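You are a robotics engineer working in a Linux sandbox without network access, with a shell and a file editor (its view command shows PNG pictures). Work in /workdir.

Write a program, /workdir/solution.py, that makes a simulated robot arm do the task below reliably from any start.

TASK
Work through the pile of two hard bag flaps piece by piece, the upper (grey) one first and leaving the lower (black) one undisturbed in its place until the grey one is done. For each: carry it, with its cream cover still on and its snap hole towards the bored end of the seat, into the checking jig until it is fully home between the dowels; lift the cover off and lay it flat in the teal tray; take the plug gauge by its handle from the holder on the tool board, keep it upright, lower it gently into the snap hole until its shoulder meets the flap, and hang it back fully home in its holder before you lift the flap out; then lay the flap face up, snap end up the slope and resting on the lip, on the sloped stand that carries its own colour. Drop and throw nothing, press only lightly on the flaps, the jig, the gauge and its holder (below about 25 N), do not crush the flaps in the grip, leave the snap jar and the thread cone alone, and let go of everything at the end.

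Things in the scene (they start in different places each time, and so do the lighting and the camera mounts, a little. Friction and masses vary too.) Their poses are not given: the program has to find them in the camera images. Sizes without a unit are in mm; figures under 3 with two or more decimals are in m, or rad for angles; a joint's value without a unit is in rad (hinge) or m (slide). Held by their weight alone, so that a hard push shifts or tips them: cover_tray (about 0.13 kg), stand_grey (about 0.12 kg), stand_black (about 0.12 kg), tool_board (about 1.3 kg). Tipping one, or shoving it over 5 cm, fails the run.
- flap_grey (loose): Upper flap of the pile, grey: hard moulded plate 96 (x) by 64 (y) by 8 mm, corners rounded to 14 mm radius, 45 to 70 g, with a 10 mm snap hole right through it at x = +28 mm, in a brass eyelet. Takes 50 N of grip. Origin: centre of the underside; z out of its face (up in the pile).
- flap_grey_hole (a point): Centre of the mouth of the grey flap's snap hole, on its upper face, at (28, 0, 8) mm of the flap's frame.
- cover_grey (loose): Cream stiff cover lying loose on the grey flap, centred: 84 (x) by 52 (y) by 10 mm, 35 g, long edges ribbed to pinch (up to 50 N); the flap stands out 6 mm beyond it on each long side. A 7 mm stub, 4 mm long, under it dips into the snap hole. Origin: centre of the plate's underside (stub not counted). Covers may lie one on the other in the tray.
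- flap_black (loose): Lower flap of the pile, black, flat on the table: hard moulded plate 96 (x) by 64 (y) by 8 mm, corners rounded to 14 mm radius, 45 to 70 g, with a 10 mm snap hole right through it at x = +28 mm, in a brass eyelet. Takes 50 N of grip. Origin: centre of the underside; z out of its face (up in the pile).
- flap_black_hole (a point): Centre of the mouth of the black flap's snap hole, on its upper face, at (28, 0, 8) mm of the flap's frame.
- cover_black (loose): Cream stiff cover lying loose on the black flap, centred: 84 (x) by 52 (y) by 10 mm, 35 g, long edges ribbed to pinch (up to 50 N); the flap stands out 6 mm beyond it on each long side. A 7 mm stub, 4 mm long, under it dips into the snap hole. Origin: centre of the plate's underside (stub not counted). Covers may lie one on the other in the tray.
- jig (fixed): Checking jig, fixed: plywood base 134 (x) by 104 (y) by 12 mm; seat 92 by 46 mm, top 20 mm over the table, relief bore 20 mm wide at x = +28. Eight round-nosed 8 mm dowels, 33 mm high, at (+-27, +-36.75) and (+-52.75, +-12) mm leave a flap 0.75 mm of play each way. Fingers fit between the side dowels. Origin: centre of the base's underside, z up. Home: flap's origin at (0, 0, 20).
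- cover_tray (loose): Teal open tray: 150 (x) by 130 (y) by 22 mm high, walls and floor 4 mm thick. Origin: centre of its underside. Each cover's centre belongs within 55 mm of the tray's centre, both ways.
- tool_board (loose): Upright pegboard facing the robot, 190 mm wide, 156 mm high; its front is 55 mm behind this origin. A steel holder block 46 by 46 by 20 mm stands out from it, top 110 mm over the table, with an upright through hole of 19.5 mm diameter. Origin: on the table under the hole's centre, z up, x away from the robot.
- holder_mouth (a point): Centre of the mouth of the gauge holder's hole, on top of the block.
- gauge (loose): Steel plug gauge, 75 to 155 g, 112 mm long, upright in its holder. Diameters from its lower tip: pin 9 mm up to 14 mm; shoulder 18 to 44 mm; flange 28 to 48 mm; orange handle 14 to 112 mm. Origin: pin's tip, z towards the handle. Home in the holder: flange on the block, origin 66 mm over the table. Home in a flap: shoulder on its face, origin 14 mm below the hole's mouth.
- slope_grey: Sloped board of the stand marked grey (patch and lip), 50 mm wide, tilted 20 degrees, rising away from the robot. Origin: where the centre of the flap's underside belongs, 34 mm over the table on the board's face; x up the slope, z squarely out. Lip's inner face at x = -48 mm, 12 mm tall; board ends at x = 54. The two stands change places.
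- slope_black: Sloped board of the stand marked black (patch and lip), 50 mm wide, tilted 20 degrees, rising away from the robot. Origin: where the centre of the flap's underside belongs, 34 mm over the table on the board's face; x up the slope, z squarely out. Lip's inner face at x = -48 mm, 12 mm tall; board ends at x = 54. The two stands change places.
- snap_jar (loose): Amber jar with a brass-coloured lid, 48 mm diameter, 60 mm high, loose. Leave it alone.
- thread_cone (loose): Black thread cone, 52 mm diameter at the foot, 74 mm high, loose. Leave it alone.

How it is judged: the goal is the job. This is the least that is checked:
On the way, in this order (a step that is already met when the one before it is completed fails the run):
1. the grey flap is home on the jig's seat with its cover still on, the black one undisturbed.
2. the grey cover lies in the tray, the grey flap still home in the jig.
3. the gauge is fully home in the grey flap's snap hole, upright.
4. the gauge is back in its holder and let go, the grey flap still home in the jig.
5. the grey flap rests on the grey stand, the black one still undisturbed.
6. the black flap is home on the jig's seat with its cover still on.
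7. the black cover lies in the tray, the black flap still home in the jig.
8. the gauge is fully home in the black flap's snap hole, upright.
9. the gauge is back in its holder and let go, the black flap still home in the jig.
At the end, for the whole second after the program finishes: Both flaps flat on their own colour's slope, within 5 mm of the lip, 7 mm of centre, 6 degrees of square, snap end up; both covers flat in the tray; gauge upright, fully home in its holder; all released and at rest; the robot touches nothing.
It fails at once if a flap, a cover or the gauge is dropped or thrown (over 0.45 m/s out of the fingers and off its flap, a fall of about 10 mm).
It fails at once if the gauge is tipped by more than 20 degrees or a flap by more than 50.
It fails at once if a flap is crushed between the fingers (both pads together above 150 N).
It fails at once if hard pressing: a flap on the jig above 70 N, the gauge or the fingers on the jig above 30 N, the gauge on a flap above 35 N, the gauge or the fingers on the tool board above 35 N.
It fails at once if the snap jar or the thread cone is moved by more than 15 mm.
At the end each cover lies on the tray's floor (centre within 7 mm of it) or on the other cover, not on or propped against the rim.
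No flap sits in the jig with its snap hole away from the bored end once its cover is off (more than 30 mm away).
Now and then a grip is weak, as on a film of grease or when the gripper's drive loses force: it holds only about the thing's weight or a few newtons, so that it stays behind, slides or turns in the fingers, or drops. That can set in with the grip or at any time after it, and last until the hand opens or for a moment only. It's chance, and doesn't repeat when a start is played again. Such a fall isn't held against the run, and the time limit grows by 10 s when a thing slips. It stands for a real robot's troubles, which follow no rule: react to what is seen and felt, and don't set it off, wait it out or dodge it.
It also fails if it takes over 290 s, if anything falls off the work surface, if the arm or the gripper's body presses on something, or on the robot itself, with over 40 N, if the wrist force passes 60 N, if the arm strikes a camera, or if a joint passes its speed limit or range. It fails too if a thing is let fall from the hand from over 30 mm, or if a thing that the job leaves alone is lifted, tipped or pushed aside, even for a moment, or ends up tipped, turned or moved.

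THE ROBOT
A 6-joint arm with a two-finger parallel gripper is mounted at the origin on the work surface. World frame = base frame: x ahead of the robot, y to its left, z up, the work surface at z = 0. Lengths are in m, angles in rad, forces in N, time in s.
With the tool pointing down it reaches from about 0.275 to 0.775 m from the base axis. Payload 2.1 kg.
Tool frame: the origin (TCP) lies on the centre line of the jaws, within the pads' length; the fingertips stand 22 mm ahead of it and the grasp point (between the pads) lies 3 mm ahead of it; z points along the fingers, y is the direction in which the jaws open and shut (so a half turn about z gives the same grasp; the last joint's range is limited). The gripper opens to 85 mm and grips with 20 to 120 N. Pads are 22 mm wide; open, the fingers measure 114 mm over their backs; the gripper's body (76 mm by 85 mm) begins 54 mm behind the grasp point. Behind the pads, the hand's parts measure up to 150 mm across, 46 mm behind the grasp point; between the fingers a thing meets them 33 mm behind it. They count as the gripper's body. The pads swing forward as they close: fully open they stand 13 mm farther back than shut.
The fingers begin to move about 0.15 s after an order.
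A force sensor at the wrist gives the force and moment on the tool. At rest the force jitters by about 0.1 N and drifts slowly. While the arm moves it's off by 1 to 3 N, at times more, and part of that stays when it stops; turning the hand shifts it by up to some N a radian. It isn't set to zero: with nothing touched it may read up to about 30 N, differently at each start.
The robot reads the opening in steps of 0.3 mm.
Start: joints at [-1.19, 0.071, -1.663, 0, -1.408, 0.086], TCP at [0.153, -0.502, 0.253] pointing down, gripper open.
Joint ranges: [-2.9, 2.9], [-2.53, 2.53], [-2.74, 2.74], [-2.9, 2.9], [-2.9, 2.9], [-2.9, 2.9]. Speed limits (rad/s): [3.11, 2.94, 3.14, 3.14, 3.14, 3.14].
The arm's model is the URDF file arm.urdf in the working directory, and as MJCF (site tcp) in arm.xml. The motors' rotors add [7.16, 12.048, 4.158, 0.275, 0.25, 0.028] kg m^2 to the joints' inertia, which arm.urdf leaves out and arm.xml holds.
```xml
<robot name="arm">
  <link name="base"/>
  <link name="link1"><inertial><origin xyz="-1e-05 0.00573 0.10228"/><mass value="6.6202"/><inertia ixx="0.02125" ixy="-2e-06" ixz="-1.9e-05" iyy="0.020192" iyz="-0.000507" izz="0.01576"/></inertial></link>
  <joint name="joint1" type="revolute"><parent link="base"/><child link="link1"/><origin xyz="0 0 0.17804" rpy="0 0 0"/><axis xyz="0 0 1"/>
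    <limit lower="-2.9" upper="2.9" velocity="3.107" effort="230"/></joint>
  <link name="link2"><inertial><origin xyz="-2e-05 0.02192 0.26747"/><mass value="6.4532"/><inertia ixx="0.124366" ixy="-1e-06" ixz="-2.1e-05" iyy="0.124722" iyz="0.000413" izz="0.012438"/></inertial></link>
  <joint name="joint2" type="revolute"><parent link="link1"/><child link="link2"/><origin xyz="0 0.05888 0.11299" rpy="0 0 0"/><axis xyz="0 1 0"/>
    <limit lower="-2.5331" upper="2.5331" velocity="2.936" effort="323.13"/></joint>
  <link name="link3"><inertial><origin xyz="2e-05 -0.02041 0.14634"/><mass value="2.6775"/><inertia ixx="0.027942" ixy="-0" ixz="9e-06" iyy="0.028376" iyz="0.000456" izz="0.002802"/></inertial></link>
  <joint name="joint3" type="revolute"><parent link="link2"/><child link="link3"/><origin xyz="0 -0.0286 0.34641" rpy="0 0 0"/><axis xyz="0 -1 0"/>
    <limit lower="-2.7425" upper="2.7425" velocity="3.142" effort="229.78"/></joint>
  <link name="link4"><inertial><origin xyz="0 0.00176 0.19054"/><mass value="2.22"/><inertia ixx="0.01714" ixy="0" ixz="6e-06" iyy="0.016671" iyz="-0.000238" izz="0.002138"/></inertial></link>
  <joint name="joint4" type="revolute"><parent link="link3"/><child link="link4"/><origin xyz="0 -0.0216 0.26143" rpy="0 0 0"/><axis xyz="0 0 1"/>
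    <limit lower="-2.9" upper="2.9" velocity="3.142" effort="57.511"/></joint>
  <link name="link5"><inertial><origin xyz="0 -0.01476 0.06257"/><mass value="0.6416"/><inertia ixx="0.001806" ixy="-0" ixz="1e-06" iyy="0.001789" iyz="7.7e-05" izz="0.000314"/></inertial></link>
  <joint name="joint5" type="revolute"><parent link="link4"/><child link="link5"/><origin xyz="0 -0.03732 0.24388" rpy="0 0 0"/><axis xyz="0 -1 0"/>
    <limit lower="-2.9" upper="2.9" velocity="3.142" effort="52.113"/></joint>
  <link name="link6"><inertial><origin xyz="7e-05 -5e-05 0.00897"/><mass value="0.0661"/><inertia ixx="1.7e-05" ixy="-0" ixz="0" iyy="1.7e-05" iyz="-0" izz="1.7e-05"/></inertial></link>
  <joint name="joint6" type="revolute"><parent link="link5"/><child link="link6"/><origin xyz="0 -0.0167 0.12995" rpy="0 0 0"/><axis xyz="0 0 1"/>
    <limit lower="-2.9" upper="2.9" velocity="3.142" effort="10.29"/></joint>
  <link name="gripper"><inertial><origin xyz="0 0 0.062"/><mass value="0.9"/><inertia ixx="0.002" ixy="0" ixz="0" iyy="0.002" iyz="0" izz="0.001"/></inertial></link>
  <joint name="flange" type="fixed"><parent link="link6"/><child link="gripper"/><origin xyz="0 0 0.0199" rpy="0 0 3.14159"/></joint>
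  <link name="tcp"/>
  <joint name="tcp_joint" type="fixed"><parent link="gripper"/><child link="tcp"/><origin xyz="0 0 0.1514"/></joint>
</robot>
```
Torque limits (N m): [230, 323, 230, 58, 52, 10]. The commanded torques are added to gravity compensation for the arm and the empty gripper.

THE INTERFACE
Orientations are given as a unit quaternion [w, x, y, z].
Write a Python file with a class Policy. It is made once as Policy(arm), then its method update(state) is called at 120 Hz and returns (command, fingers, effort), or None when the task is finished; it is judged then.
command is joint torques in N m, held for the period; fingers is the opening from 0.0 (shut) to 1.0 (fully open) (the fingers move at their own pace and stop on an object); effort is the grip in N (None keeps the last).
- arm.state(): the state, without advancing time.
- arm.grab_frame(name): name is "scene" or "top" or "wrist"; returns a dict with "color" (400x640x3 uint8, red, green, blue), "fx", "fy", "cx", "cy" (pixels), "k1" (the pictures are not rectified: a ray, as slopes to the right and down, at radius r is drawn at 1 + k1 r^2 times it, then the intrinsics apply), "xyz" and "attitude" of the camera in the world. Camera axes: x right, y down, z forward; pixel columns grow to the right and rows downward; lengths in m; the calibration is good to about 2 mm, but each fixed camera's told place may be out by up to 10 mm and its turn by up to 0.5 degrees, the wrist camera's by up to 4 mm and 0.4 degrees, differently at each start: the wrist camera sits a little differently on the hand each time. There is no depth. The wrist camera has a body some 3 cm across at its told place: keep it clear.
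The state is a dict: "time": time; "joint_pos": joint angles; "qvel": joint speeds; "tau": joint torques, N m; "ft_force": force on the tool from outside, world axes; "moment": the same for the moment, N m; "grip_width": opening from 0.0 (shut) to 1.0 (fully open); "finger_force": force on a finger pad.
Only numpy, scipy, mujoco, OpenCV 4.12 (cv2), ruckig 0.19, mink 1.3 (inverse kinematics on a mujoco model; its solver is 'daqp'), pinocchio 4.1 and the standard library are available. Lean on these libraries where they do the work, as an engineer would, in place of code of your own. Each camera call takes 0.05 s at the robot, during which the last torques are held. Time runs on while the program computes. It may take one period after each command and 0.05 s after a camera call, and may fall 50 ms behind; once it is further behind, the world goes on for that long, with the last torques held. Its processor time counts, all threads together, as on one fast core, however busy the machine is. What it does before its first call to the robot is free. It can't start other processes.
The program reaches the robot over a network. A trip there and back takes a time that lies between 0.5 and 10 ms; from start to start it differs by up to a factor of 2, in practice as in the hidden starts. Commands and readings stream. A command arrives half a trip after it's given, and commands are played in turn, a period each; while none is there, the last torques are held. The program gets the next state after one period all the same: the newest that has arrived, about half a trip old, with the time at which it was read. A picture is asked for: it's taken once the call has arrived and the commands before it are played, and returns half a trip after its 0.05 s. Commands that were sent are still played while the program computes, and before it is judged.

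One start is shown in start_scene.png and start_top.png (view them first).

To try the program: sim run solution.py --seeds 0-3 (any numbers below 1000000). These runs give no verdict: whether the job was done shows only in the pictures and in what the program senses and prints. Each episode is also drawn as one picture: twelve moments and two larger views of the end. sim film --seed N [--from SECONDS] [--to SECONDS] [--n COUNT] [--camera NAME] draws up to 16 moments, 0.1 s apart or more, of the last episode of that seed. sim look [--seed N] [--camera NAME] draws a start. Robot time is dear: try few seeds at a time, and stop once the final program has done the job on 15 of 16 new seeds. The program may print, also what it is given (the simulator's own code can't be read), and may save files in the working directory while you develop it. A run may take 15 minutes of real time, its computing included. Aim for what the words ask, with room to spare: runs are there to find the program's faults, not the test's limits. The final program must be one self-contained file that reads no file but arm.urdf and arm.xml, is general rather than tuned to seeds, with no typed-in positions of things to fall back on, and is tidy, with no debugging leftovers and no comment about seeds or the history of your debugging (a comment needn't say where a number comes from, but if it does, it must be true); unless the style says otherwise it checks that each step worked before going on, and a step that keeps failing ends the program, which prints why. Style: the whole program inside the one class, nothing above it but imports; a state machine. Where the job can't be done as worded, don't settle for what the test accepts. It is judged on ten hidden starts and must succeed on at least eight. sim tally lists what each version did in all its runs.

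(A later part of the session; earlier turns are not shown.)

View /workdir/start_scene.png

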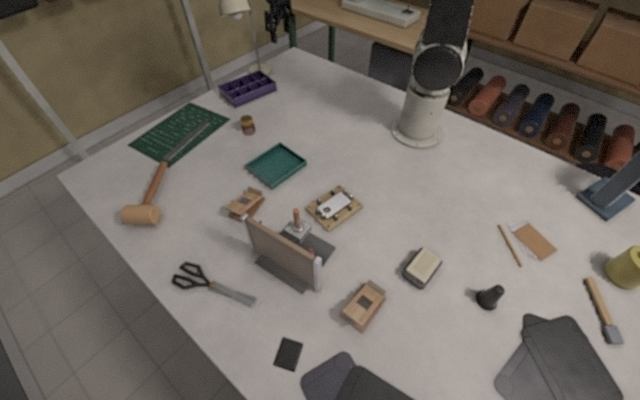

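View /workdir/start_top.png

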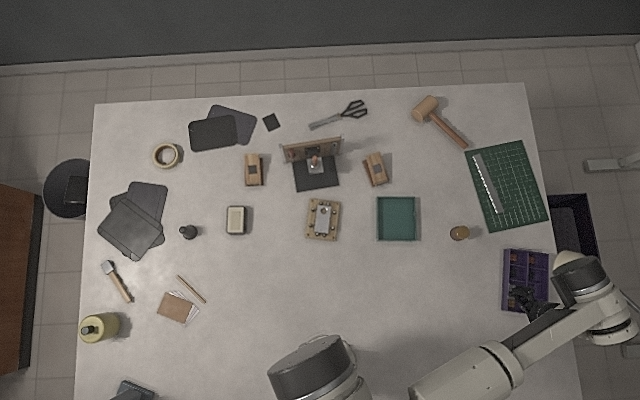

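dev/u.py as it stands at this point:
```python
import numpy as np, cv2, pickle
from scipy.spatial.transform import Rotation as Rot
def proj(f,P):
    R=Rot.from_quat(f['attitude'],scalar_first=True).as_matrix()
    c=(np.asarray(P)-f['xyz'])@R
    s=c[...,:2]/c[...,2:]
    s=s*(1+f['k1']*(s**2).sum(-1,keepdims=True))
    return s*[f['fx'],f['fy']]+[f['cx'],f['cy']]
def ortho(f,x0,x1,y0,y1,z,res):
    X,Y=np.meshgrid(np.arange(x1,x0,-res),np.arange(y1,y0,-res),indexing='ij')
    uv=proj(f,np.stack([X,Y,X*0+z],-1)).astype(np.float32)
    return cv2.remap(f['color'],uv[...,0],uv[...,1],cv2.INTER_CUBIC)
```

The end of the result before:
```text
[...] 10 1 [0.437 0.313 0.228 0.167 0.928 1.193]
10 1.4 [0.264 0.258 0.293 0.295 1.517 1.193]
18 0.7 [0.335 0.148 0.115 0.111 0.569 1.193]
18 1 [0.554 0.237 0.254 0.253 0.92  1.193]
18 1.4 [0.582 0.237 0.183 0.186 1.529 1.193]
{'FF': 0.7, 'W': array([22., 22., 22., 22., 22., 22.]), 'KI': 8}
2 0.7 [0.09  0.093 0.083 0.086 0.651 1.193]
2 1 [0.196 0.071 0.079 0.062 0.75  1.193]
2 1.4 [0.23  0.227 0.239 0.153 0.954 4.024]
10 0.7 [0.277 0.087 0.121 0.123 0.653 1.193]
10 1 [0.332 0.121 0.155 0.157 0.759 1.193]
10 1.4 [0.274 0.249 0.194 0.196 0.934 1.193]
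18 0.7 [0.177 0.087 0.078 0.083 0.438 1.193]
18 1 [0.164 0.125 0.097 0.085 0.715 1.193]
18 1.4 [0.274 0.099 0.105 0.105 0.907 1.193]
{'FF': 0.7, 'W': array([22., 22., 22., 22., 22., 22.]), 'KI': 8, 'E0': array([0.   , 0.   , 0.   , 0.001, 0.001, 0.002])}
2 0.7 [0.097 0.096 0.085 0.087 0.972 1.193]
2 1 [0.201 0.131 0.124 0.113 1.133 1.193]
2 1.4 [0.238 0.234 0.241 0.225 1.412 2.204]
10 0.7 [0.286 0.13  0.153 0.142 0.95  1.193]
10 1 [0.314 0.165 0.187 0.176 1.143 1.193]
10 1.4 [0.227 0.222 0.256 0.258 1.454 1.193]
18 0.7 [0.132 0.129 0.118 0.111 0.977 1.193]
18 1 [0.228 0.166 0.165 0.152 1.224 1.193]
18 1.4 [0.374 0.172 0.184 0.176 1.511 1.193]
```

```bash
cd /workdir/dev; python3 -c "
from u import *
import glob
fr,log=pickle.load(open('p1.pkl','rb'))
rows=[]
for i,(x,y) in ((7,(200,10)),(11,(190,30)),(15,(200,40))):
    c=fr[i]['color'][y:y+270,x:x+270].astype(np.float32)
    g=lambda a:np.repeat(a[...,None],3,2)
    rows.append(np.hstack([c[...,::-1]*1.6,g(60+4*(c[...,0]-c[...,2])),g(60+300*(c[...,0]-c[...,2])/(c.mean(2)+5))]))
cv2.imwrite('../pics/m.png',cv2.resize(np.clip(np.vstack(rows),0,255).astype(np.uint8),None,fx=2,fy=2,interpolation=cv2.INTER_NEAREST))
ims=[]
for n in sorted(glob.glob('top_*')):
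    f=pickle.load(open(n,'rb'))['top']; a=ortho(f,0.33,0.78,-0.48,0.52,0.03,0.0016).astype(float); a=a/np.median(a,(0,1))*170; ims.append(np.clip(a,0,255).astype(np.uint8)[...,::-1])
cv2.imwrite('../pics/m2.png',np.vstack([np.hstack(ims[i:i+3]) for i in (0,3,6,9)]))
"
```

View /workdir/pics/m.png

View /workdir/pics/m2.png

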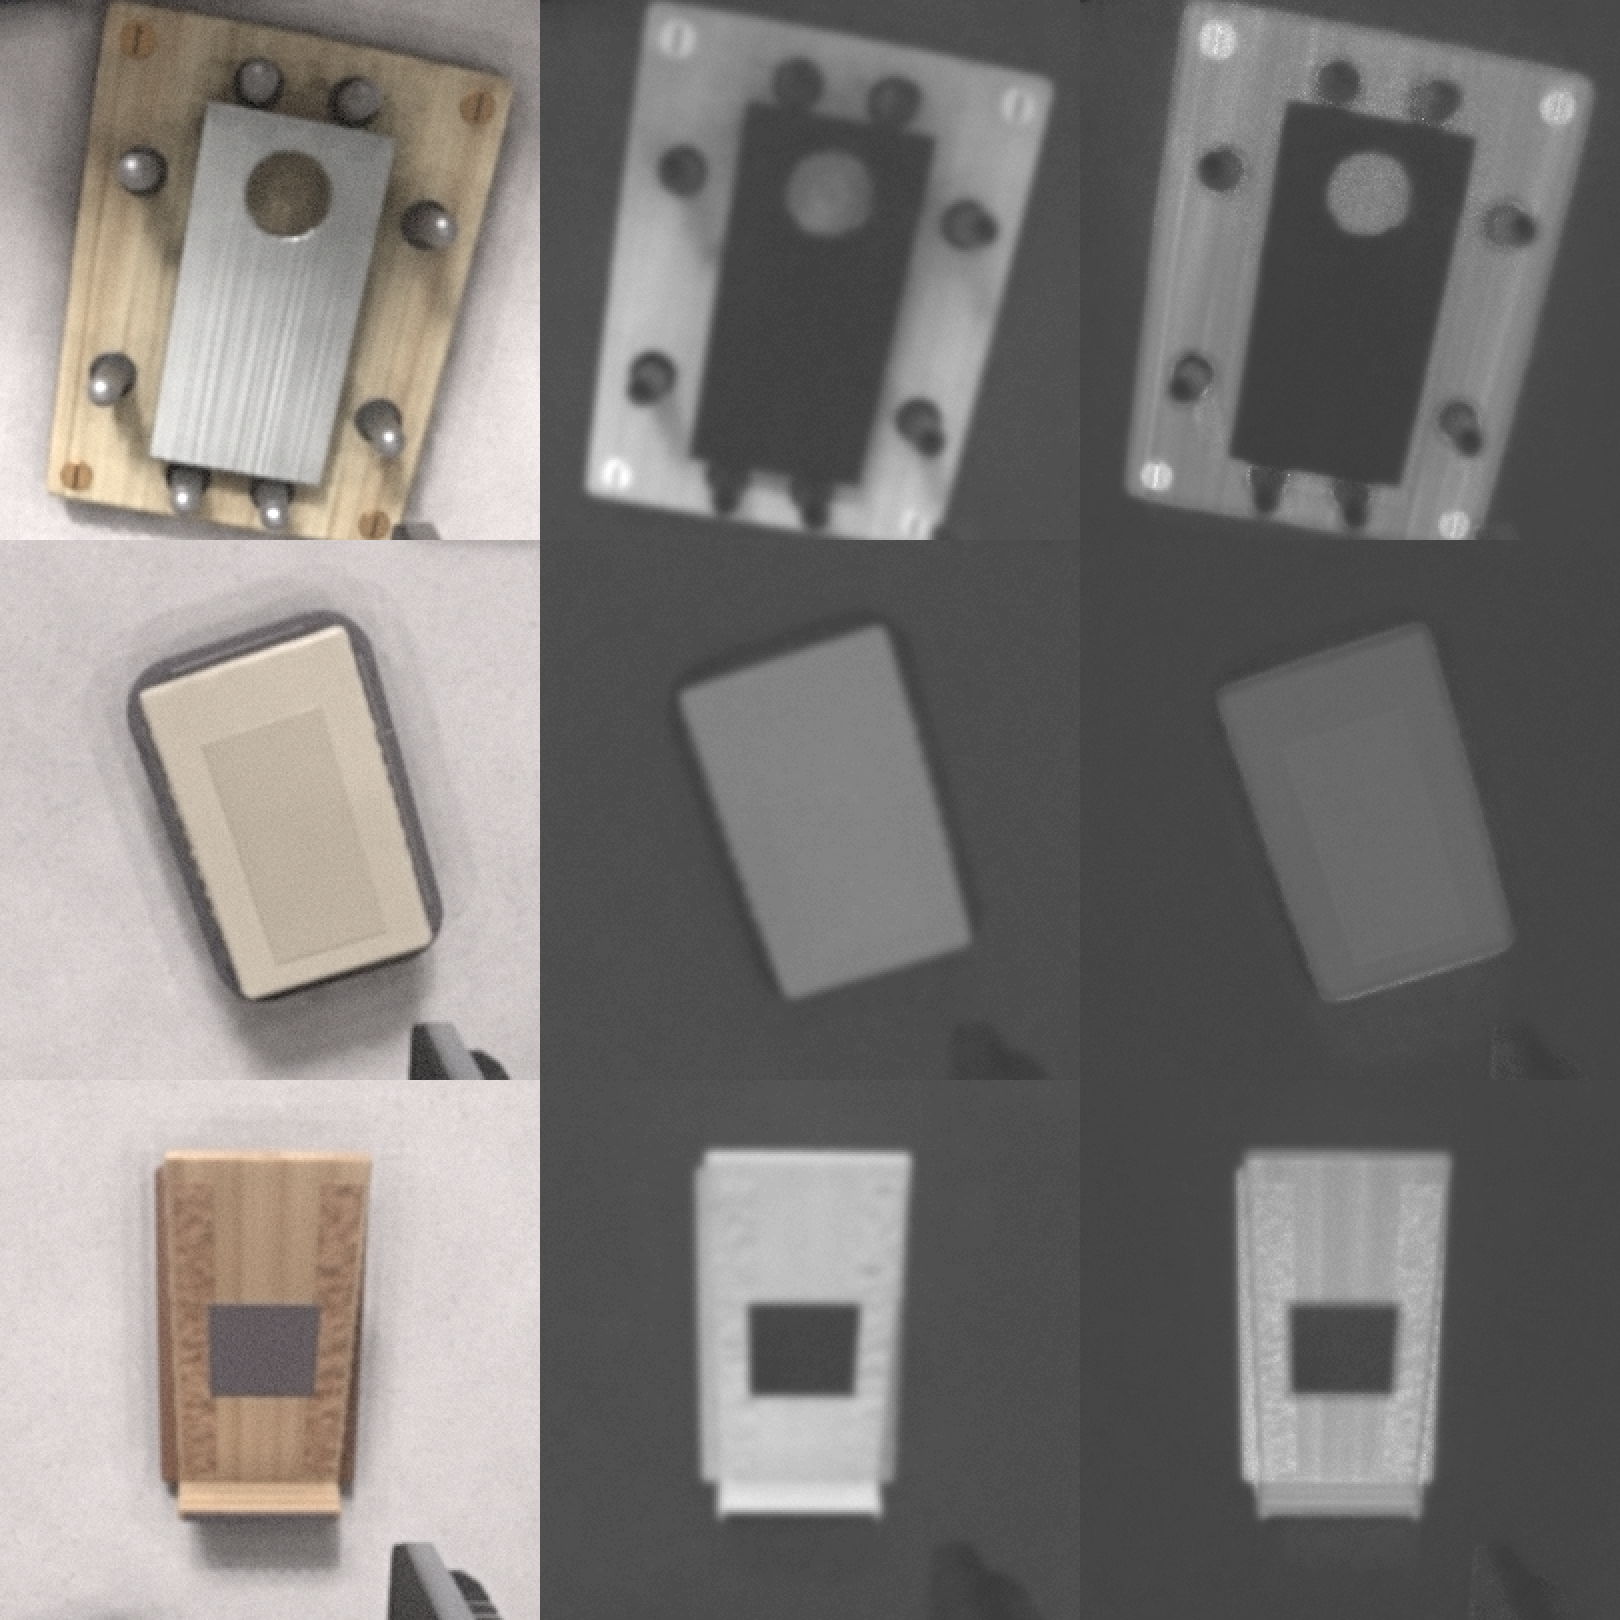

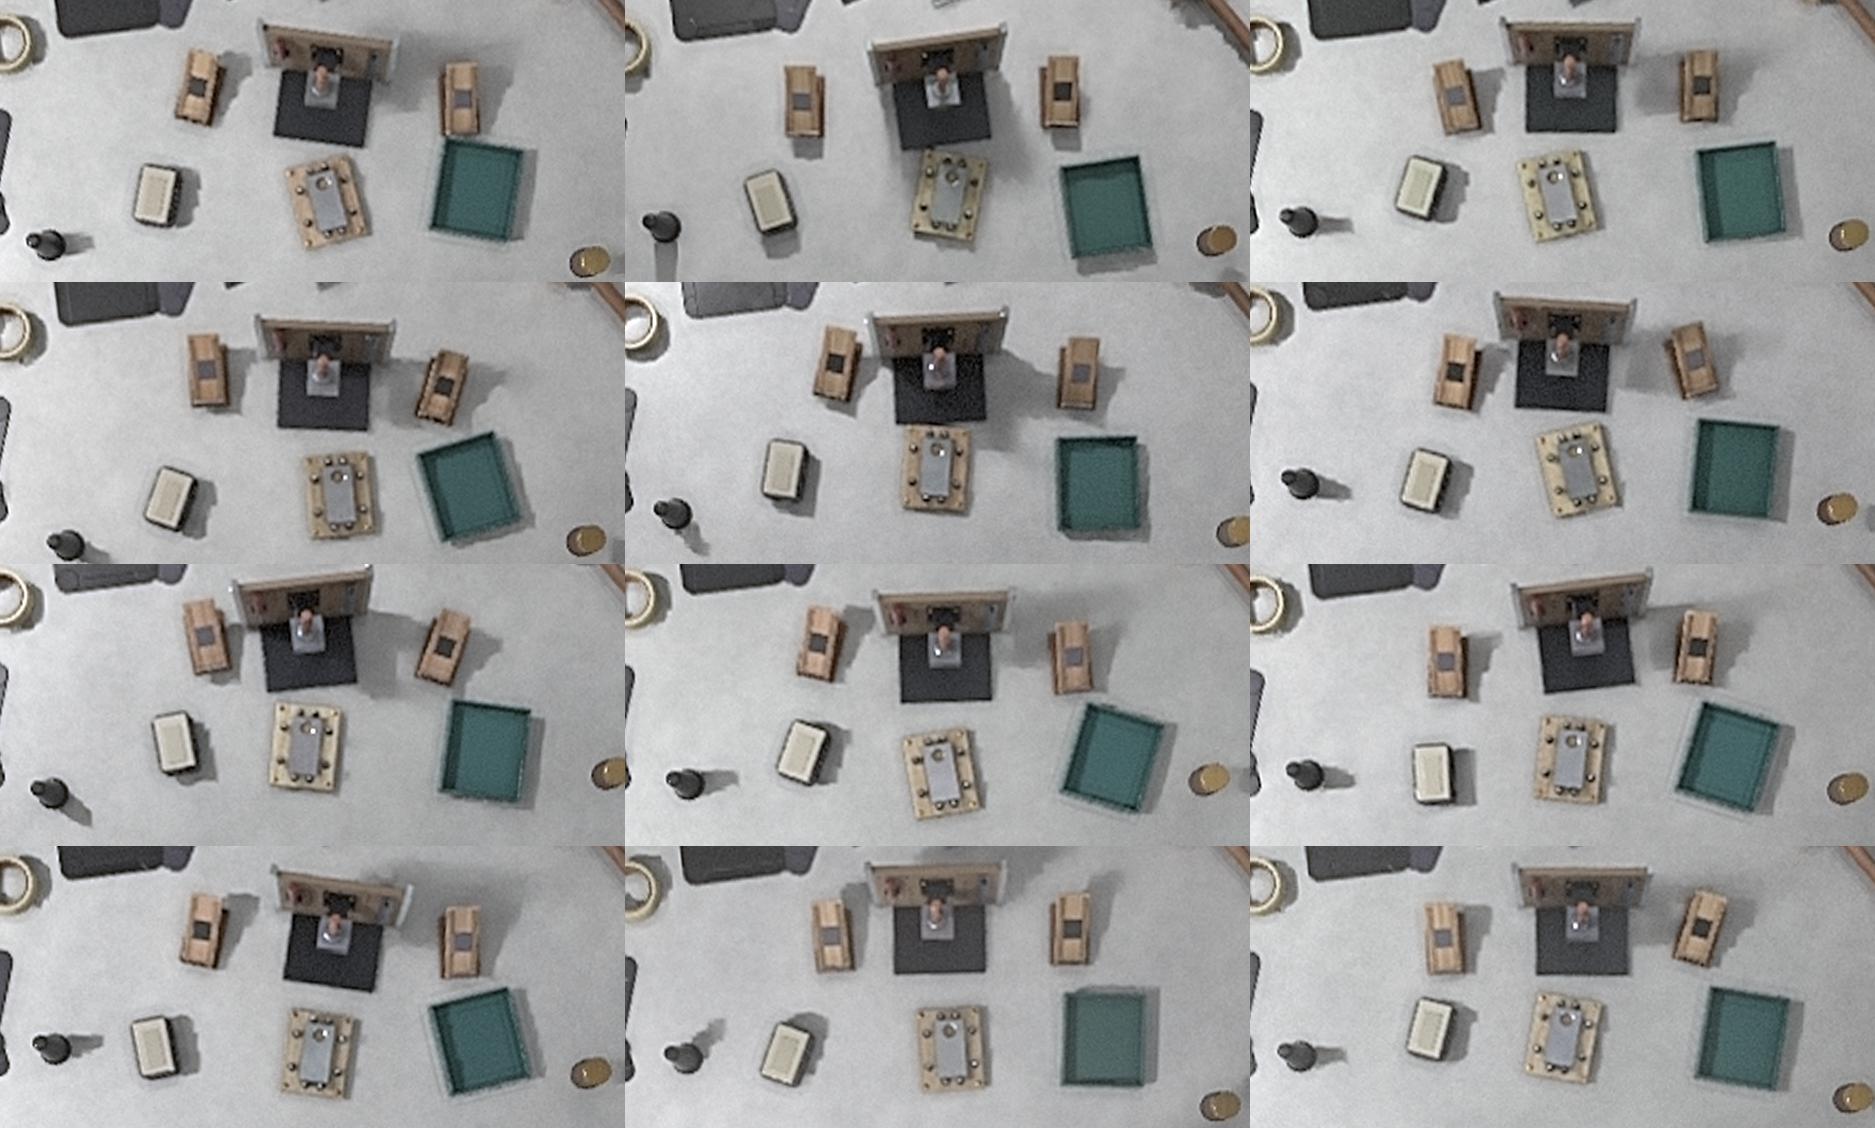

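```bash
cd /workdir/dev; cat > p_head.py <<'E'
import cv2
import mujoco
import numpy as np
from scipy.spatial.transform import Rotation


class Policy:
E
cat > p_shapes.py <<'E'
    # Picture channels, all relative to the table: brightness, red minus blue, green minus red.
    LIGHT, WARM, GREEN = np.eye(3)

    # How things look from above: faces (x0, x1, half width, z) in mm with their colour.
    CREAM, DARK, WOOD = (0.0, 0.2, -0.04), (-0.65, 0.0, 0.0), (-0.2, 0.5, -0.26)
    FACES = {
        "jig": [(-67, 67, 52, 12, (-0.15, 0.4, -0.13)), (-56, 56, 16, 20, (-0.5, 0.15, -0.05)),
                (-46, 46, 23, 20, (-0.2, 0.0, 0.0)), (19, 37, 9, 20, (-0.5, 0.4, -0.13))],
        "tray": [(-75, 75, 65, 0, (-0.55, -0.4, 0.55)), (-75, 75, 65, 22, (-0.55, -0.4, 0.55))],
        "stand": [(-57, 54, 27, 0, WOOD), (-18, 10, 15, 0, (-0.55, 0.0, 0.0))],
        "board": [(-68, 55, 72, 8, (-0.75, 0.0, 0.0)), (55, 65, 95, 156, (-0.3, 0.35, -0.2)),
                  (-23, 23, 23, 110, (-0.35, 0.0, 0.0)), (-7, 7, 7, 145, (-0.3, 0.6, -0.45)),
                  (-7, 7, 7, 178, (-0.2, 0.6, -0.45))],
        "covered": [(-48, 48, 24, 8, DARK), (-40, 40, 32, 8, DARK), (-42, 42, 26, 18, CREAM)],
        "cover": [(-42, 42, 26, 10, CREAM)],
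        "flap": [(-48, 48, 24, 8, DARK), (-40, 40, 32, 8, DARK), (21, 35, 7, 8, (-0.4, 0.5, -0.2))],
    }

E
cat > p_see.py <<'E'
    # ------------------------------------------------------------------ geometry

    @staticmethod
    def pose(x=0.0, y=0.0, z=0.0, yaw=0.0, pitch=0.0):
        out = np.eye(4)
        out[:3, :3] = Rotation.from_euler("ZY", [yaw, pitch]).as_matrix()
        out[:3, 3] = x, y, z
        return out

    @staticmethod
    def twist(six):
        """The pose made of a shift and a rotation vector."""
        out = np.eye(4)
        out[:3, :3] = cv2.Rodrigues(np.array(six[3:], float))[0]
        out[:3, 3] = six[:3]
        return out

    @staticmethod
    def offset(a, b):
        """Shift and rotation vector from pose a to pose b, in a's axes."""
        step = np.linalg.solve(a, b)
        return np.r_[step[:3, 3], Rotation.from_matrix(step[:3, :3]).as_rotvec()]

    def near(self, a, b, distance, angle):
        six = self.offset(a, b)
        return np.linalg.norm(six[:3]) < distance and np.linalg.norm(six[3:]) < angle

    @staticmethod
    def yaw(pose):
        return np.arctan2(pose[1, 0], pose[0, 0])

    # ------------------------------------------------------------------ vision

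    @staticmethod
    def line(x0, y0, x1, y1, z, colour, depth=0.0):
        """Edge samples (point, outward normal, inside-minus-outside colour, wall depth) from mm.

        The inside lies to the left on the way from (x0, y0) to (x1, y1).
        """
        length = np.hypot(x1 - x0, y1 - y0)
        points = np.linspace([x0, y0, z], [x1, y1, z], int(length / 1.5) + 2) / 1000
        rest = [(y1 - y0) / length, (x0 - x1) / length, 0, *colour, depth / 1000]
        return np.c_[points, np.tile(rest, (len(points), 1))]

    @staticmethod
    def arc(x, y, z, radius, colour, depth=0.0, start=0, stop=360):
        angle = np.radians(np.arange(start + 5, stop, 10))
        normal = np.c_[np.cos(angle), np.sin(angle), 0 * angle]
        rest = np.tile([*colour, depth / 1000], (len(angle), 1))
        return np.c_[([x, y, z] + radius * normal) / 1000, normal, rest]

    def box(self, x0, x1, half, z, colour, depth=0.0, trim=3):
        sides = [(x0 + trim, -half, x1 - trim, -half), (x1, trim - half, x1, half - trim),
                 (x1 - trim, half, x0 + trim, half), (x0, half - trim, x0, trim - half)]
        return np.vstack([self.line(*side, z, colour, depth) for side in sides])

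    def make_edges(self):
        light, warm, green = self.LIGHT, self.WARM, self.GREEN
        corners = [(34, 18), (-34, 18), (-34, -18), (34, -18)]
        outline = [self.box(-48, 48, 32, 6.5, -light, 5, 14)]
        outline += [self.arc(x, y, 6.5, 14, -light, 5, 90 * i, 90 * i + 90)
                    for i, (x, y) in enumerate(corners)]
        parts = {
            "jig": [self.box(-46, 46, 23, 20, -warm, 8), self.arc(28, 0, 20, 10, warm), self.box(-67, 67, 52, 12, warm, 12)],
            "tray": [self.box(-75, 75, 65, 22, green, 22)],
            "stand": [self.box(-18, 10, 15, 0, -warm), self.line(54, -22, 54, 22, 0, warm)],
            "board": [self.box(-23, 23, 23, 110, light, 20)],
            "gauge": [self.arc(0, 0, 112, 7, warm)],
            "cover": [self.box(-42, 42, 26, 9, warm, 9), self.box(-36, 24, 15, 10, -light)],
            "covered": [self.box(-42, 42, 26, 17, warm, 9), self.box(-36, 24, 15, 18, -light)],
            "flap": outline,
        }
        return {name: np.vstack(part) for name, part in parts.items()}

    def develop(self, shot, tool=None):
        """A camera frame as table-relative channels, with the camera's told pose."""
        rgb = shot["color"].astype(np.float32)
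        pixels = rgb[::6, ::6].reshape(-1, 3)
        level = pixels.mean(1)
        plain = np.ptp(pixels, axis=1) < 0.2 * level
        table = np.median(pixels[plain & (level >= np.percentile(level[plain], 65))], axis=0)
        mix = np.array([[1 / 3, 1 / 3, 1 / 3], [1, 0, -1], [-1, 1, 0]]) / table
        camera = np.eye(4)
        camera[:3, :3] = Rotation.from_quat(shot["attitude"], scalar_first=True).as_matrix()
        camera[:3, 3] = shot["xyz"]
        return dict(shot, image=cv2.transform(rgb, mix), camera=camera, tool=tool)

    def camera(self, frame):
        return frame["camera"] if frame["tool"] is None else frame["tool"] @ self.mount

    @staticmethod
    def project(frame, in_camera, points):
        """Pixels of points given in a frame whose pose in the camera is in_camera."""
        ray = points @ in_camera[:3, :3].T + in_camera[:3, 3]
        slope = ray[..., :2] / np.maximum(ray[..., 2:], 0.01)
        slope = slope * (1 + frame["k1"] * np.minimum((slope ** 2).sum(-1, keepdims=True), 2.0))
        return slope * [frame["fx"], frame["fy"]] + [frame["cx"], frame["cy"]]

    @staticmethod
    def sample(frame, pixels):
        return cv2.remap(frame["image"], pixels.astype(np.float32), None, cv2.INTER_LINEAR,
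                         borderValue=(1, 0, 0))

    def search(self, frame, kind, guess, span, turns, cell, count=1):
        """Match a thing's faces within span of the guess; the best (score, pose) pairs."""
        faces, camera = self.FACES[kind], self.camera(frame)
        corners = np.array([[(x0, -w, z), (x1, -w, z), (x1, w, z), (x0, w, z)]
                            for x0, x1, w, z, _ in faces]) / 1000
        centre, eye = guess[:3, 3], camera[:3, 3]
        height = centre[2] + corners[..., 2].mean()
        weight = np.float32([1, 2.5, 2.5])
        shapes = []
        for turn in turns:
            turned = self.pose(yaw=turn)[:3, :3] @ guess[:3, :3]
            ray = corners @ turned.T + centre - eye
            flat = eye + ray * (height - eye[2]) / ray[..., 2:]
            shapes.append((turned, (flat - centre)[..., :2] / cell))
        reach, border = round(span / cell), round(0.008 / cell)
        half = reach + border + int(max(np.abs(flat).max() for _, flat in shapes)) + 2
        steps = np.arange(-half, half + 1) * cell
        grid = np.dstack(np.broadcast_arrays(centre[0] + steps, centre[1] + steps[:, None], height))
        plan = self.sample(frame, self.project(frame, np.linalg.inv(camera), grid))
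        plan[..., 1:] /= np.maximum(plan[..., :1], 0.3)
        plan[..., 0] = np.minimum(plan[..., 0] - 1, 0.1)
        plan *= weight
        best = np.full((2 * reach + 1, 2 * reach + 1), -1, np.float32)
        which = np.zeros(best.shape, int)
        for index, (_, flat) in enumerate(shapes):
            low = np.floor(flat.min((0, 1))).astype(int) - border
            size = np.ceil(flat.max((0, 1))).astype(int) + border + 1 - low
            template = np.zeros((size[1], size[0], 3), np.float32)
            for polygon, face in zip(flat, faces):
                cv2.fillConvexPoly(template, np.int32((polygon - low) * 16),
                                   (face[4] * weight).tolist(), shift=4)
            x, y = half - reach + low
            window = plan[y:y + size[1] + 2 * reach, x:x + size[0] + 2 * reach]
            score = cv2.matchTemplate(window, template, cv2.TM_CCOEFF_NORMED)
            which[score > best] = index
            best = np.maximum(best, score)
        found = []
        for _ in range(count):
            _, score, _, (x, y) = cv2.minMaxLoc(best)
            pose = self.pose(*(centre + [(x - reach) * cell, (y - reach) * cell, 0]))
            pose[:3, :3] = shapes[which[y, x]][0]
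            found.append((score, pose))
            cv2.circle(best, (x, y), round(0.07 / cell), -1, -1)
        return found

    def find_edges(self, frame, edges, pose, reach):
        """Look across each model edge; gives points, pixel normals, pixels found, strengths."""
        in_camera = np.linalg.solve(self.camera(frame), pose)
        points, normal, colour = edges[:, :3].copy(), edges[:, 3:6], edges[:, 6:9]
        wall_shows = ((np.linalg.inv(in_camera)[:3, 3] - points) * normal).sum(1) > 0
        points[:, 2] -= edges[:, 9] * wall_shows
        pixels = self.project(frame, in_camera, points)
        along = self.project(frame, in_camera, points + 1e-4 * np.cross([0, 0, 1], normal)) - pixels
        across = along[:, ::-1] * [-1, 1] / np.linalg.norm(along, axis=1, keepdims=True)
        steps = np.arange(-reach - 2, reach + 2.1, 0.5)
        profile = self.sample(frame, pixels[:, None] + steps[:, None] * across[:, None])
        profile = cv2.GaussianBlur((profile * colour[:, None]).sum(-1), (7, 1), 1.2)
        fall = (profile[:, :-2] - profile[:, 2:])[:, 2:-2]
        rows, peak = np.arange(len(fall)), 1 + fall[:, 1:-1].argmax(1)
        left, top, right = (fall[rows, peak + k] for k in (-1, 0, 1))
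        shift = steps[3:-3][peak] + 0.25 * (right - left) / np.maximum(2 * top - left - right, 1e-6)
        size = frame["image"].shape[1::-1]
        good = ((pixels > reach + 2) & (pixels < np.subtract(size, reach + 3))).all(1)
        good &= (top >= np.maximum(left, right)) & (top > 0.012)
        return points[good], across[good], (pixels + shift[:, None] * across)[good], top[good]

    def fit(self, frames, kind, guess, freedom, reaches=(7, 4, 2.5, 2.5), mount_freedom=(0,) * 6):
        """Fit a thing's edges to wrist frames; gives its pose and the share of edges that agree.

        freedom is the expected error of the guess along and about the thing's axes.
        With mount_freedom the camera's place on the hand is fitted too.
        """
        edges, mount = self.edges[kind], self.mount
        scale = np.r_[freedom, mount_freedom, 0.3]  # last: blur swells outlines, in pixels
        basis = np.diag(scale)[scale > 0]
        values = np.zeros(len(basis))

        def misfit(trial):
            full = trial @ basis
            pose, eye = guess @ self.twist(full[:6]), mount @ self.twist(full[6:12])
            return full[12] + np.concatenate([
                ((self.project(f, np.linalg.solve(f["tool"] @ eye, pose), points) - seen) * across).sum(1)
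                for f, (points, across, seen, _) in zip(frames, matches)])

        pose = guess
        for reach in reaches:
            matches = [self.find_edges(frame, edges, pose, reach) for frame in frames]
            error = misfit(values)
            slope = np.array([misfit(values + 0.01 * unit) - error
                              for unit in np.eye(len(values))]).T / 0.01
            step = np.zeros(len(values))
            for width in (1.0, 0.5, 0.3, 0.2, 0.2):
                weighted = slope.T / (1 + ((error + slope @ step) / (width * reach)) ** 2) ** 2
                step = np.linalg.solve(weighted @ slope + np.eye(len(values)), -weighted @ error - values)
            values += step
            pose = guess @ self.twist((values @ basis)[:6])
            self.mount = mount @ self.twist((values @ basis)[6:12])
        self.dbg = (matches, misfit(values), (values @ basis)[12])  # DEV
        return pose, np.sum(np.abs(misfit(values)) < 1.0) / (len(edges) * len(frames))

E
cat > off.py <<'E'
from u import *
import mujoco, time, glob
np.set_printoptions(precision=2,suppress=True,linewidth=200)
src=''.join(open(f'/workdir/dev/p_{n}.py').read() for n in ('head','shapes','see')); exec(src)
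P=Policy.__new__(Policy); P.edges=P.make_edges()
m=mujoco.MjModel.from_xml_path('/workdir/arm.xml'); d=mujoco.MjData(m)
def fk(q):
    d.qpos[:]=q; mujoco.mj_forward(m,d); T=np.eye(4); T[:3,3]=d.site_xpos[0]; T[:3,:3]=d.site_xmat[0].reshape(3,3); return T
def sh(T): return np.r_[T[:3,3]*1e3,Rot.from_matrix(T[:3,:3]).as_euler('ZYX',degrees=True)]
def draw(f,kind,pose,k=3,size=300,gain=None):
    e=P.edges[kind]; uv=P.project(f,np.linalg.solve(P.camera(f),pose),e[:,:3])
    im=f['color'][...,::-1].astype(np.float32); im=np.clip(255*(im/np.percentile(im,99.5))**.75,0,255).astype(np.uint8)
    im=cv2.resize(im,None,fx=k,fy=k,interpolation=cv2.INTER_CUBIC)
    pts,ac,seen,_=P.find_edges(f,e,pose,2.5); r=((P.project(f,np.linalg.solve(P.camera(f),pose),pts)-seen)*ac).sum(1)
    for p in uv: cv2.circle(im,tuple(np.int32((p+.5)*k)),1,(255,0,0),-1)
    for p,x in zip(seen,r): cv2.circle(im,tuple(np.int32((p+.5)*k)),1,(0,255,0) if abs(x)<.5 else (0,255,255) if abs(x)<1 else (0,0,255),-1)
    c=np.clip(((uv.min(0)+uv.max(0))/2).astype(int)-size//2,0,[640-size,400-size])*k
    return im[c[1]:c[1]+size*k,c[0]:c[0]+size*k]
def flat(f,pose,z,half=.06,res=.0002):
    s=np.arange(half,-half+res/2,-res); X,Y=np.meshgrid(s,s,indexing='ij')
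    uv=P.project(f,np.linalg.solve(P.camera(f),pose),np.dstack([X,Y,X*0+z])).astype(np.float32)
    im=cv2.remap(f['color'],uv,None,cv2.INTER_CUBIC)[...,::-1].astype(np.float32)
    return np.clip(255*(im/np.percentile(im,99.5))**.75,0,255).astype(np.uint8)
def mont(ims,n,name='m'):
    ims=list(ims)
    while len(ims)%n: ims.append(ims[0]*0)
    cv2.imwrite(f'/workdir/pics/{name}.png',np.vstack([np.hstack(ims[i:i+n]) for i in range(0,len(ims),n)]))
E
cat > t1.py <<'E'
from off import *
cv2.setNumThreads(1)
for n in sorted(glob.glob('top_*')):
    f=P.develop(pickle.load(open(n,'rb'))['top']); t=time.time(); print(n)
    for kind,z,pit,c in (('jig',0,0,1),('tray',0,0,1),('board',0,0,1),('covered',.018,0,1),('stand',.034,-.349,2)):
        r=P.search(f,kind,P.pose(.5,0,z,0,pit),.5,np.radians(np.arange(-90,90,15)),.005,c+2)
        r=[P.search(f,kind,p,.015,np.radians(np.arange(-15,16,3)),.002)[0] for s,p in r]; r.sort(key=lambda a:-a[0])
        print('  ',kind,*[f'{s:.2f} {sh(p)[[0,1,3]]}' for s,p in r[:c+1]])
    print(time.time()-t)
fr,log=pickle.load(open('p1.pkl','rb'))
fr=[P.develop(f,fk(f['q'])) for f in fr]; m0=P.mount=np.linalg.solve(fr[0]['tool'],fr[0]['camera'])
J=[fr[i] for i in (6,7,8,10)]
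s,g=P.search(J[1],'jig',P.pose(.47,0,0),.03,np.radians(np.arange(-15,16,3)),.0015)[0]; print(s,sh(g))
t=time.time()
jig,sc=P.fit(J,'jig',g,[.01,.01,0,0,0,.1],(20,12,7,4,2.5,2.5),[.004]*3+[.007]*3); print(time.time()-t)
print(sh(jig),sc,P.offset(m0,P.mount)*1e3,P.dbg[2],np.median(np.abs(P.dbg[1])))
for i in (4,5,6,7,8,9,10):
    p,sc=P.fit([fr[i]],'jig',jig,[.01,.01,0,0,0,.1]); p2,_=P.fit([fr[i]],'jig',jig,[.01,.01,.01,.1,.1,.1]); print(i,sh(p),sc,sh(p2),P.dbg[2])
mont([draw(f,'jig',jig) for f in J],2)
E
python3 t1.py
```

View /workdir/pics/m.png

```text
top_0.24165.pkl
   jig 0.80 [462.  -2.  15.] 0.45 [ 835. -450.   60.]
   tray 0.89 [ 480. -247.  -12.] 0.42 [ 529. -263.  -42.]
   board 0.50 [796. 351.   0.] 0.47 [610.   5.  -9.]
   covered 0.65 [202. 467.  69.] 0.58 [468. 270.  -9.]
   stand 0.71 [638. 197. -18.] 0.67 [ 625. -212.    6.] 0.58 [204. 471.  63.]
1.6447474956512451
top_0.24586.pkl
   jig 0.71 [470.   3.  -9.] 0.42 [ 820. -432.   57.]
   tray 0.88 [ 450. -253.   12.] 0.42 [597.  12. -84.]
   board 0.48 [599.  12.   9.] 0.43 [786. 361.   3.]
   covered 0.67 [457. 288.  18.] 0.64 [197. 485.  66.]
   stand 0.69 [618. 231.   3.] 0.66 [ 632. -173.   -3.] 0.61 [198. 481.  63.]
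1.617419958114624
top_0.24774.pkl
   jig 0.74 [472.  28.  15.] 0.46 [ 818. -449.   57.]
   tray 0.88 [ 477. -268.    9.] 0.42 [ 529. -275.  -18.]
   board 0.44 [623.   7.   6.] 0.42 [ 49.  -9. -48.]
   covered 0.65 [202. 472.  66.] 0.53 [ 823. -399.  -51.]
   stand 0.76 [627. 188.  12.] 0.68 [ 642. -195.   -3.] 0.57 [205. 475.  63.]
1.6338303089141846
top_0.25272.pkl
   jig 0.77 [442. -23.   6.] 0.45 [ 822. -449.   60.]
   tray 0.90 [ 455. -233.   18.] 0.40 [ 401. -248.   21.]
   board 0.48 [791. 341.  15.] 0.44 [600.   2.  -3.]
   covered 0.64 [192. 470.  60.] 0.50 [ 605. -185.  -24.]
   stand 0.73 [640. 185.   6.] 0.72 [ 612. -185.  -18.] 0.63 [191. 468.  51.]
1.584303855895996
top_0.25789.pkl
   jig 0.69 [484.  23.  -3.] 0.45 [ 825. -451.   57.]
   tray 0.86 [ 461. -240.    6.] 0.42 [ 509. -243.  -60.]
   board 0.45 [608.  17.   3.] 0.42 [ 39. -22. -72.]
   covered 0.66 [207. 472.  60.] 0.55 [640. 178. -18.]
   stand 0.71 [ 635. -203.   -9.] 0.69 [646. 177. -18.] 0.63 [208. 470.  48.]
1.1381723880767822
top_0.26080.pkl
   jig 0.75 [482.  -5.  15.] 0.47 [ 845. -452.   57.]
   tray 0.88 [ 485. -258.   -9.] 0.43 [ 539. -267.  -18.]
   board 0.45 [631.  22.  -3.] 0.41 [806. 351.   6.]
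   covered 0.65 [215. 475.  69.] 0.60 [463. 240. -15.]
   stand 0.72 [ 653. -183.   21.] 0.68 [633. 185. -12.] 0.62 [215. 475.  48.]
1.1433069705963135
top_0.26084.pkl
   jig 0.62 [490.  32.  -9.] 0.46 [ 840. -445.   60.]
   tray 0.88 [ 485. -260.  -12.] 0.43 [ 539. -269.  -18.]
   board 0.47 [811. 336.   0.] 0.44 [636.  25.   9.]
   covered 0.65 [217. 477.  66.] 0.53 [ 848. -398.  -51.]
   stand 0.71 [665. 188.  12.] 0.68 [ 647. -186.  -24.] 0.62 [218. 478.  51.]
1.598771333694458
top_0.26832.pkl
   jig 0.75 [448.  13.  12.] 0.46 [ 837. -454.   54.]
   tray 0.92 [ 472. -263.  -18.] 0.45 [ 524. -277.  -21.]
   board 0.47 [616.   7.   6.] 0.33 [ 34. 131.  27.]
   covered 0.64 [215. 475.  66.] 0.49 [645. 203. -18.]
   stand 0.70 [650. 203. -18.] 0.69 [ 632. -190.   15.] 0.64 [215. 475.  51.]
1.681495189666748
top_0.27336.pkl
   jig 0.74 [470.   6.  -6.] 0.45 [ 835. -457.   60.]
   tray 0.92 [ 475. -248.  -18.] 0.42 [ 529. -264.  -21.]
   board 0.48 [636. -17.  12.] 0.43 [796. 341.   9.]
   covered 0.65 [207. 467.  66.] 0.52 [ 839. -407.  -51.]
   stand 0.69 [625. 202.   3.] 0.67 [ 647. -190.   -9.] 0.62 [205. 465.  51.]
1.579526424407959
top_0.27980.pkl
   jig 0.72 [450.  13.  -9.] 0.46 [ 832. -459.   57.]
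   tray 0.90 [ 470. -252.   15.] 0.43 [ 519. -264.  -45.]
   board 0.51 [615. -12.  -9.] 0.36 [ 29. -57. -45.]
   covered 0.64 [208. 468.  66.] 0.53 [ 836. -407.  -51.]
   stand 0.68 [643. 190. -15.] 0.63 [ 629. -212.    0.] 0.61 [208. 468.  51.]
1.4299614429473877
top_0.28329.pkl
   jig 0.77 [458.  -2.   6.] 0.45 [ 833. -450.   60.]
   tray 0.85 [ 474. -250.   -6.] 0.45 [ 524. -259.  -33.]
   board 0.49 [635.  17.   3.] 0.40 [  19.    4. -105.]
   covered 0.65 [202. 467.  66.] 0.62 [448. 262. -21.]
   stand 0.71 [637. 187.   6.] 0.70 [ 648. -190.   -9.] 0.61 [200. 463.  51.]
1.3442895412445068
top_0.28505.pkl
   jig 0.72 [477.  18. -12.] 0.46 [ 827. -447.   60.]
   tray 0.89 [ 475. -271.  -12.] 0.42 [ 529. -270.   39.]
   board 0.47 [629. -10.   0.] 0.34 [ 14. 111.  36.]
   covered 0.64 [207. 475.  66.] 0.52 [ 831. -399.  -48.]
   stand 0.70 [633. 207.   3.] 0.69 [ 650. -196.  -18.] 0.61 [207. 472.  51.]
1.6566524505615234
0.7358770370483398 [477.5  -7.5   0.   -9.    0.    0. ]
0.11528253555297852
[479.62 -11.76   0.   -10.26   0.     0.  ] 0.7321428571428571 [ 4.26 -1.31 -3.76  1.97 -0.69 -1.79] 0.4443378325789128 0.4207216986709457
4 [477.83 -12.05   0.   -10.3    0.     0.  ] 0.7953667953667953 [478.24 -11.9    0.82 -10.19  -1.1    1.94] 0.16107545662069783
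5 [477.85 -12.98   0.   -10.11   0.     0.  ] 0.7664092664092664 [478.73 -12.29   1.96 -10.1   -0.61   2.55] -0.12142062200067184
6 [479.49 -11.74   0.   -10.22   0.     0.  ] 0.861003861003861 [479.51 -11.52   0.09 -10.21  -0.21   1.56] 0.44358280077990303
7 [479.66 -11.79   0.   -10.26   0.     0.  ] 0.7123552123552124 [479.71 -11.82   0.16 -10.29   0.04   0.28] 0.5427859710414403
8 [479.61 -11.73   0.   -10.24   0.     0.  ] 0.6042471042471043 [479.87 -11.53   2.68 -10.34   0.47   3.44] -0.040141035639317375
9 [479.69 -11.79   0.   -10.24   0.     0.  ] 0.7046332046332047 [479.73 -11.79   0.32 -10.22  -0.15   0.05] 0.4277768988441161
10 [479.63 -11.78   0.   -10.25   0.     0.  ] 0.7586872586872587 [479.62 -11.88   0.36 -10.27   0.01  -1.31] 0.5503971735410852
```

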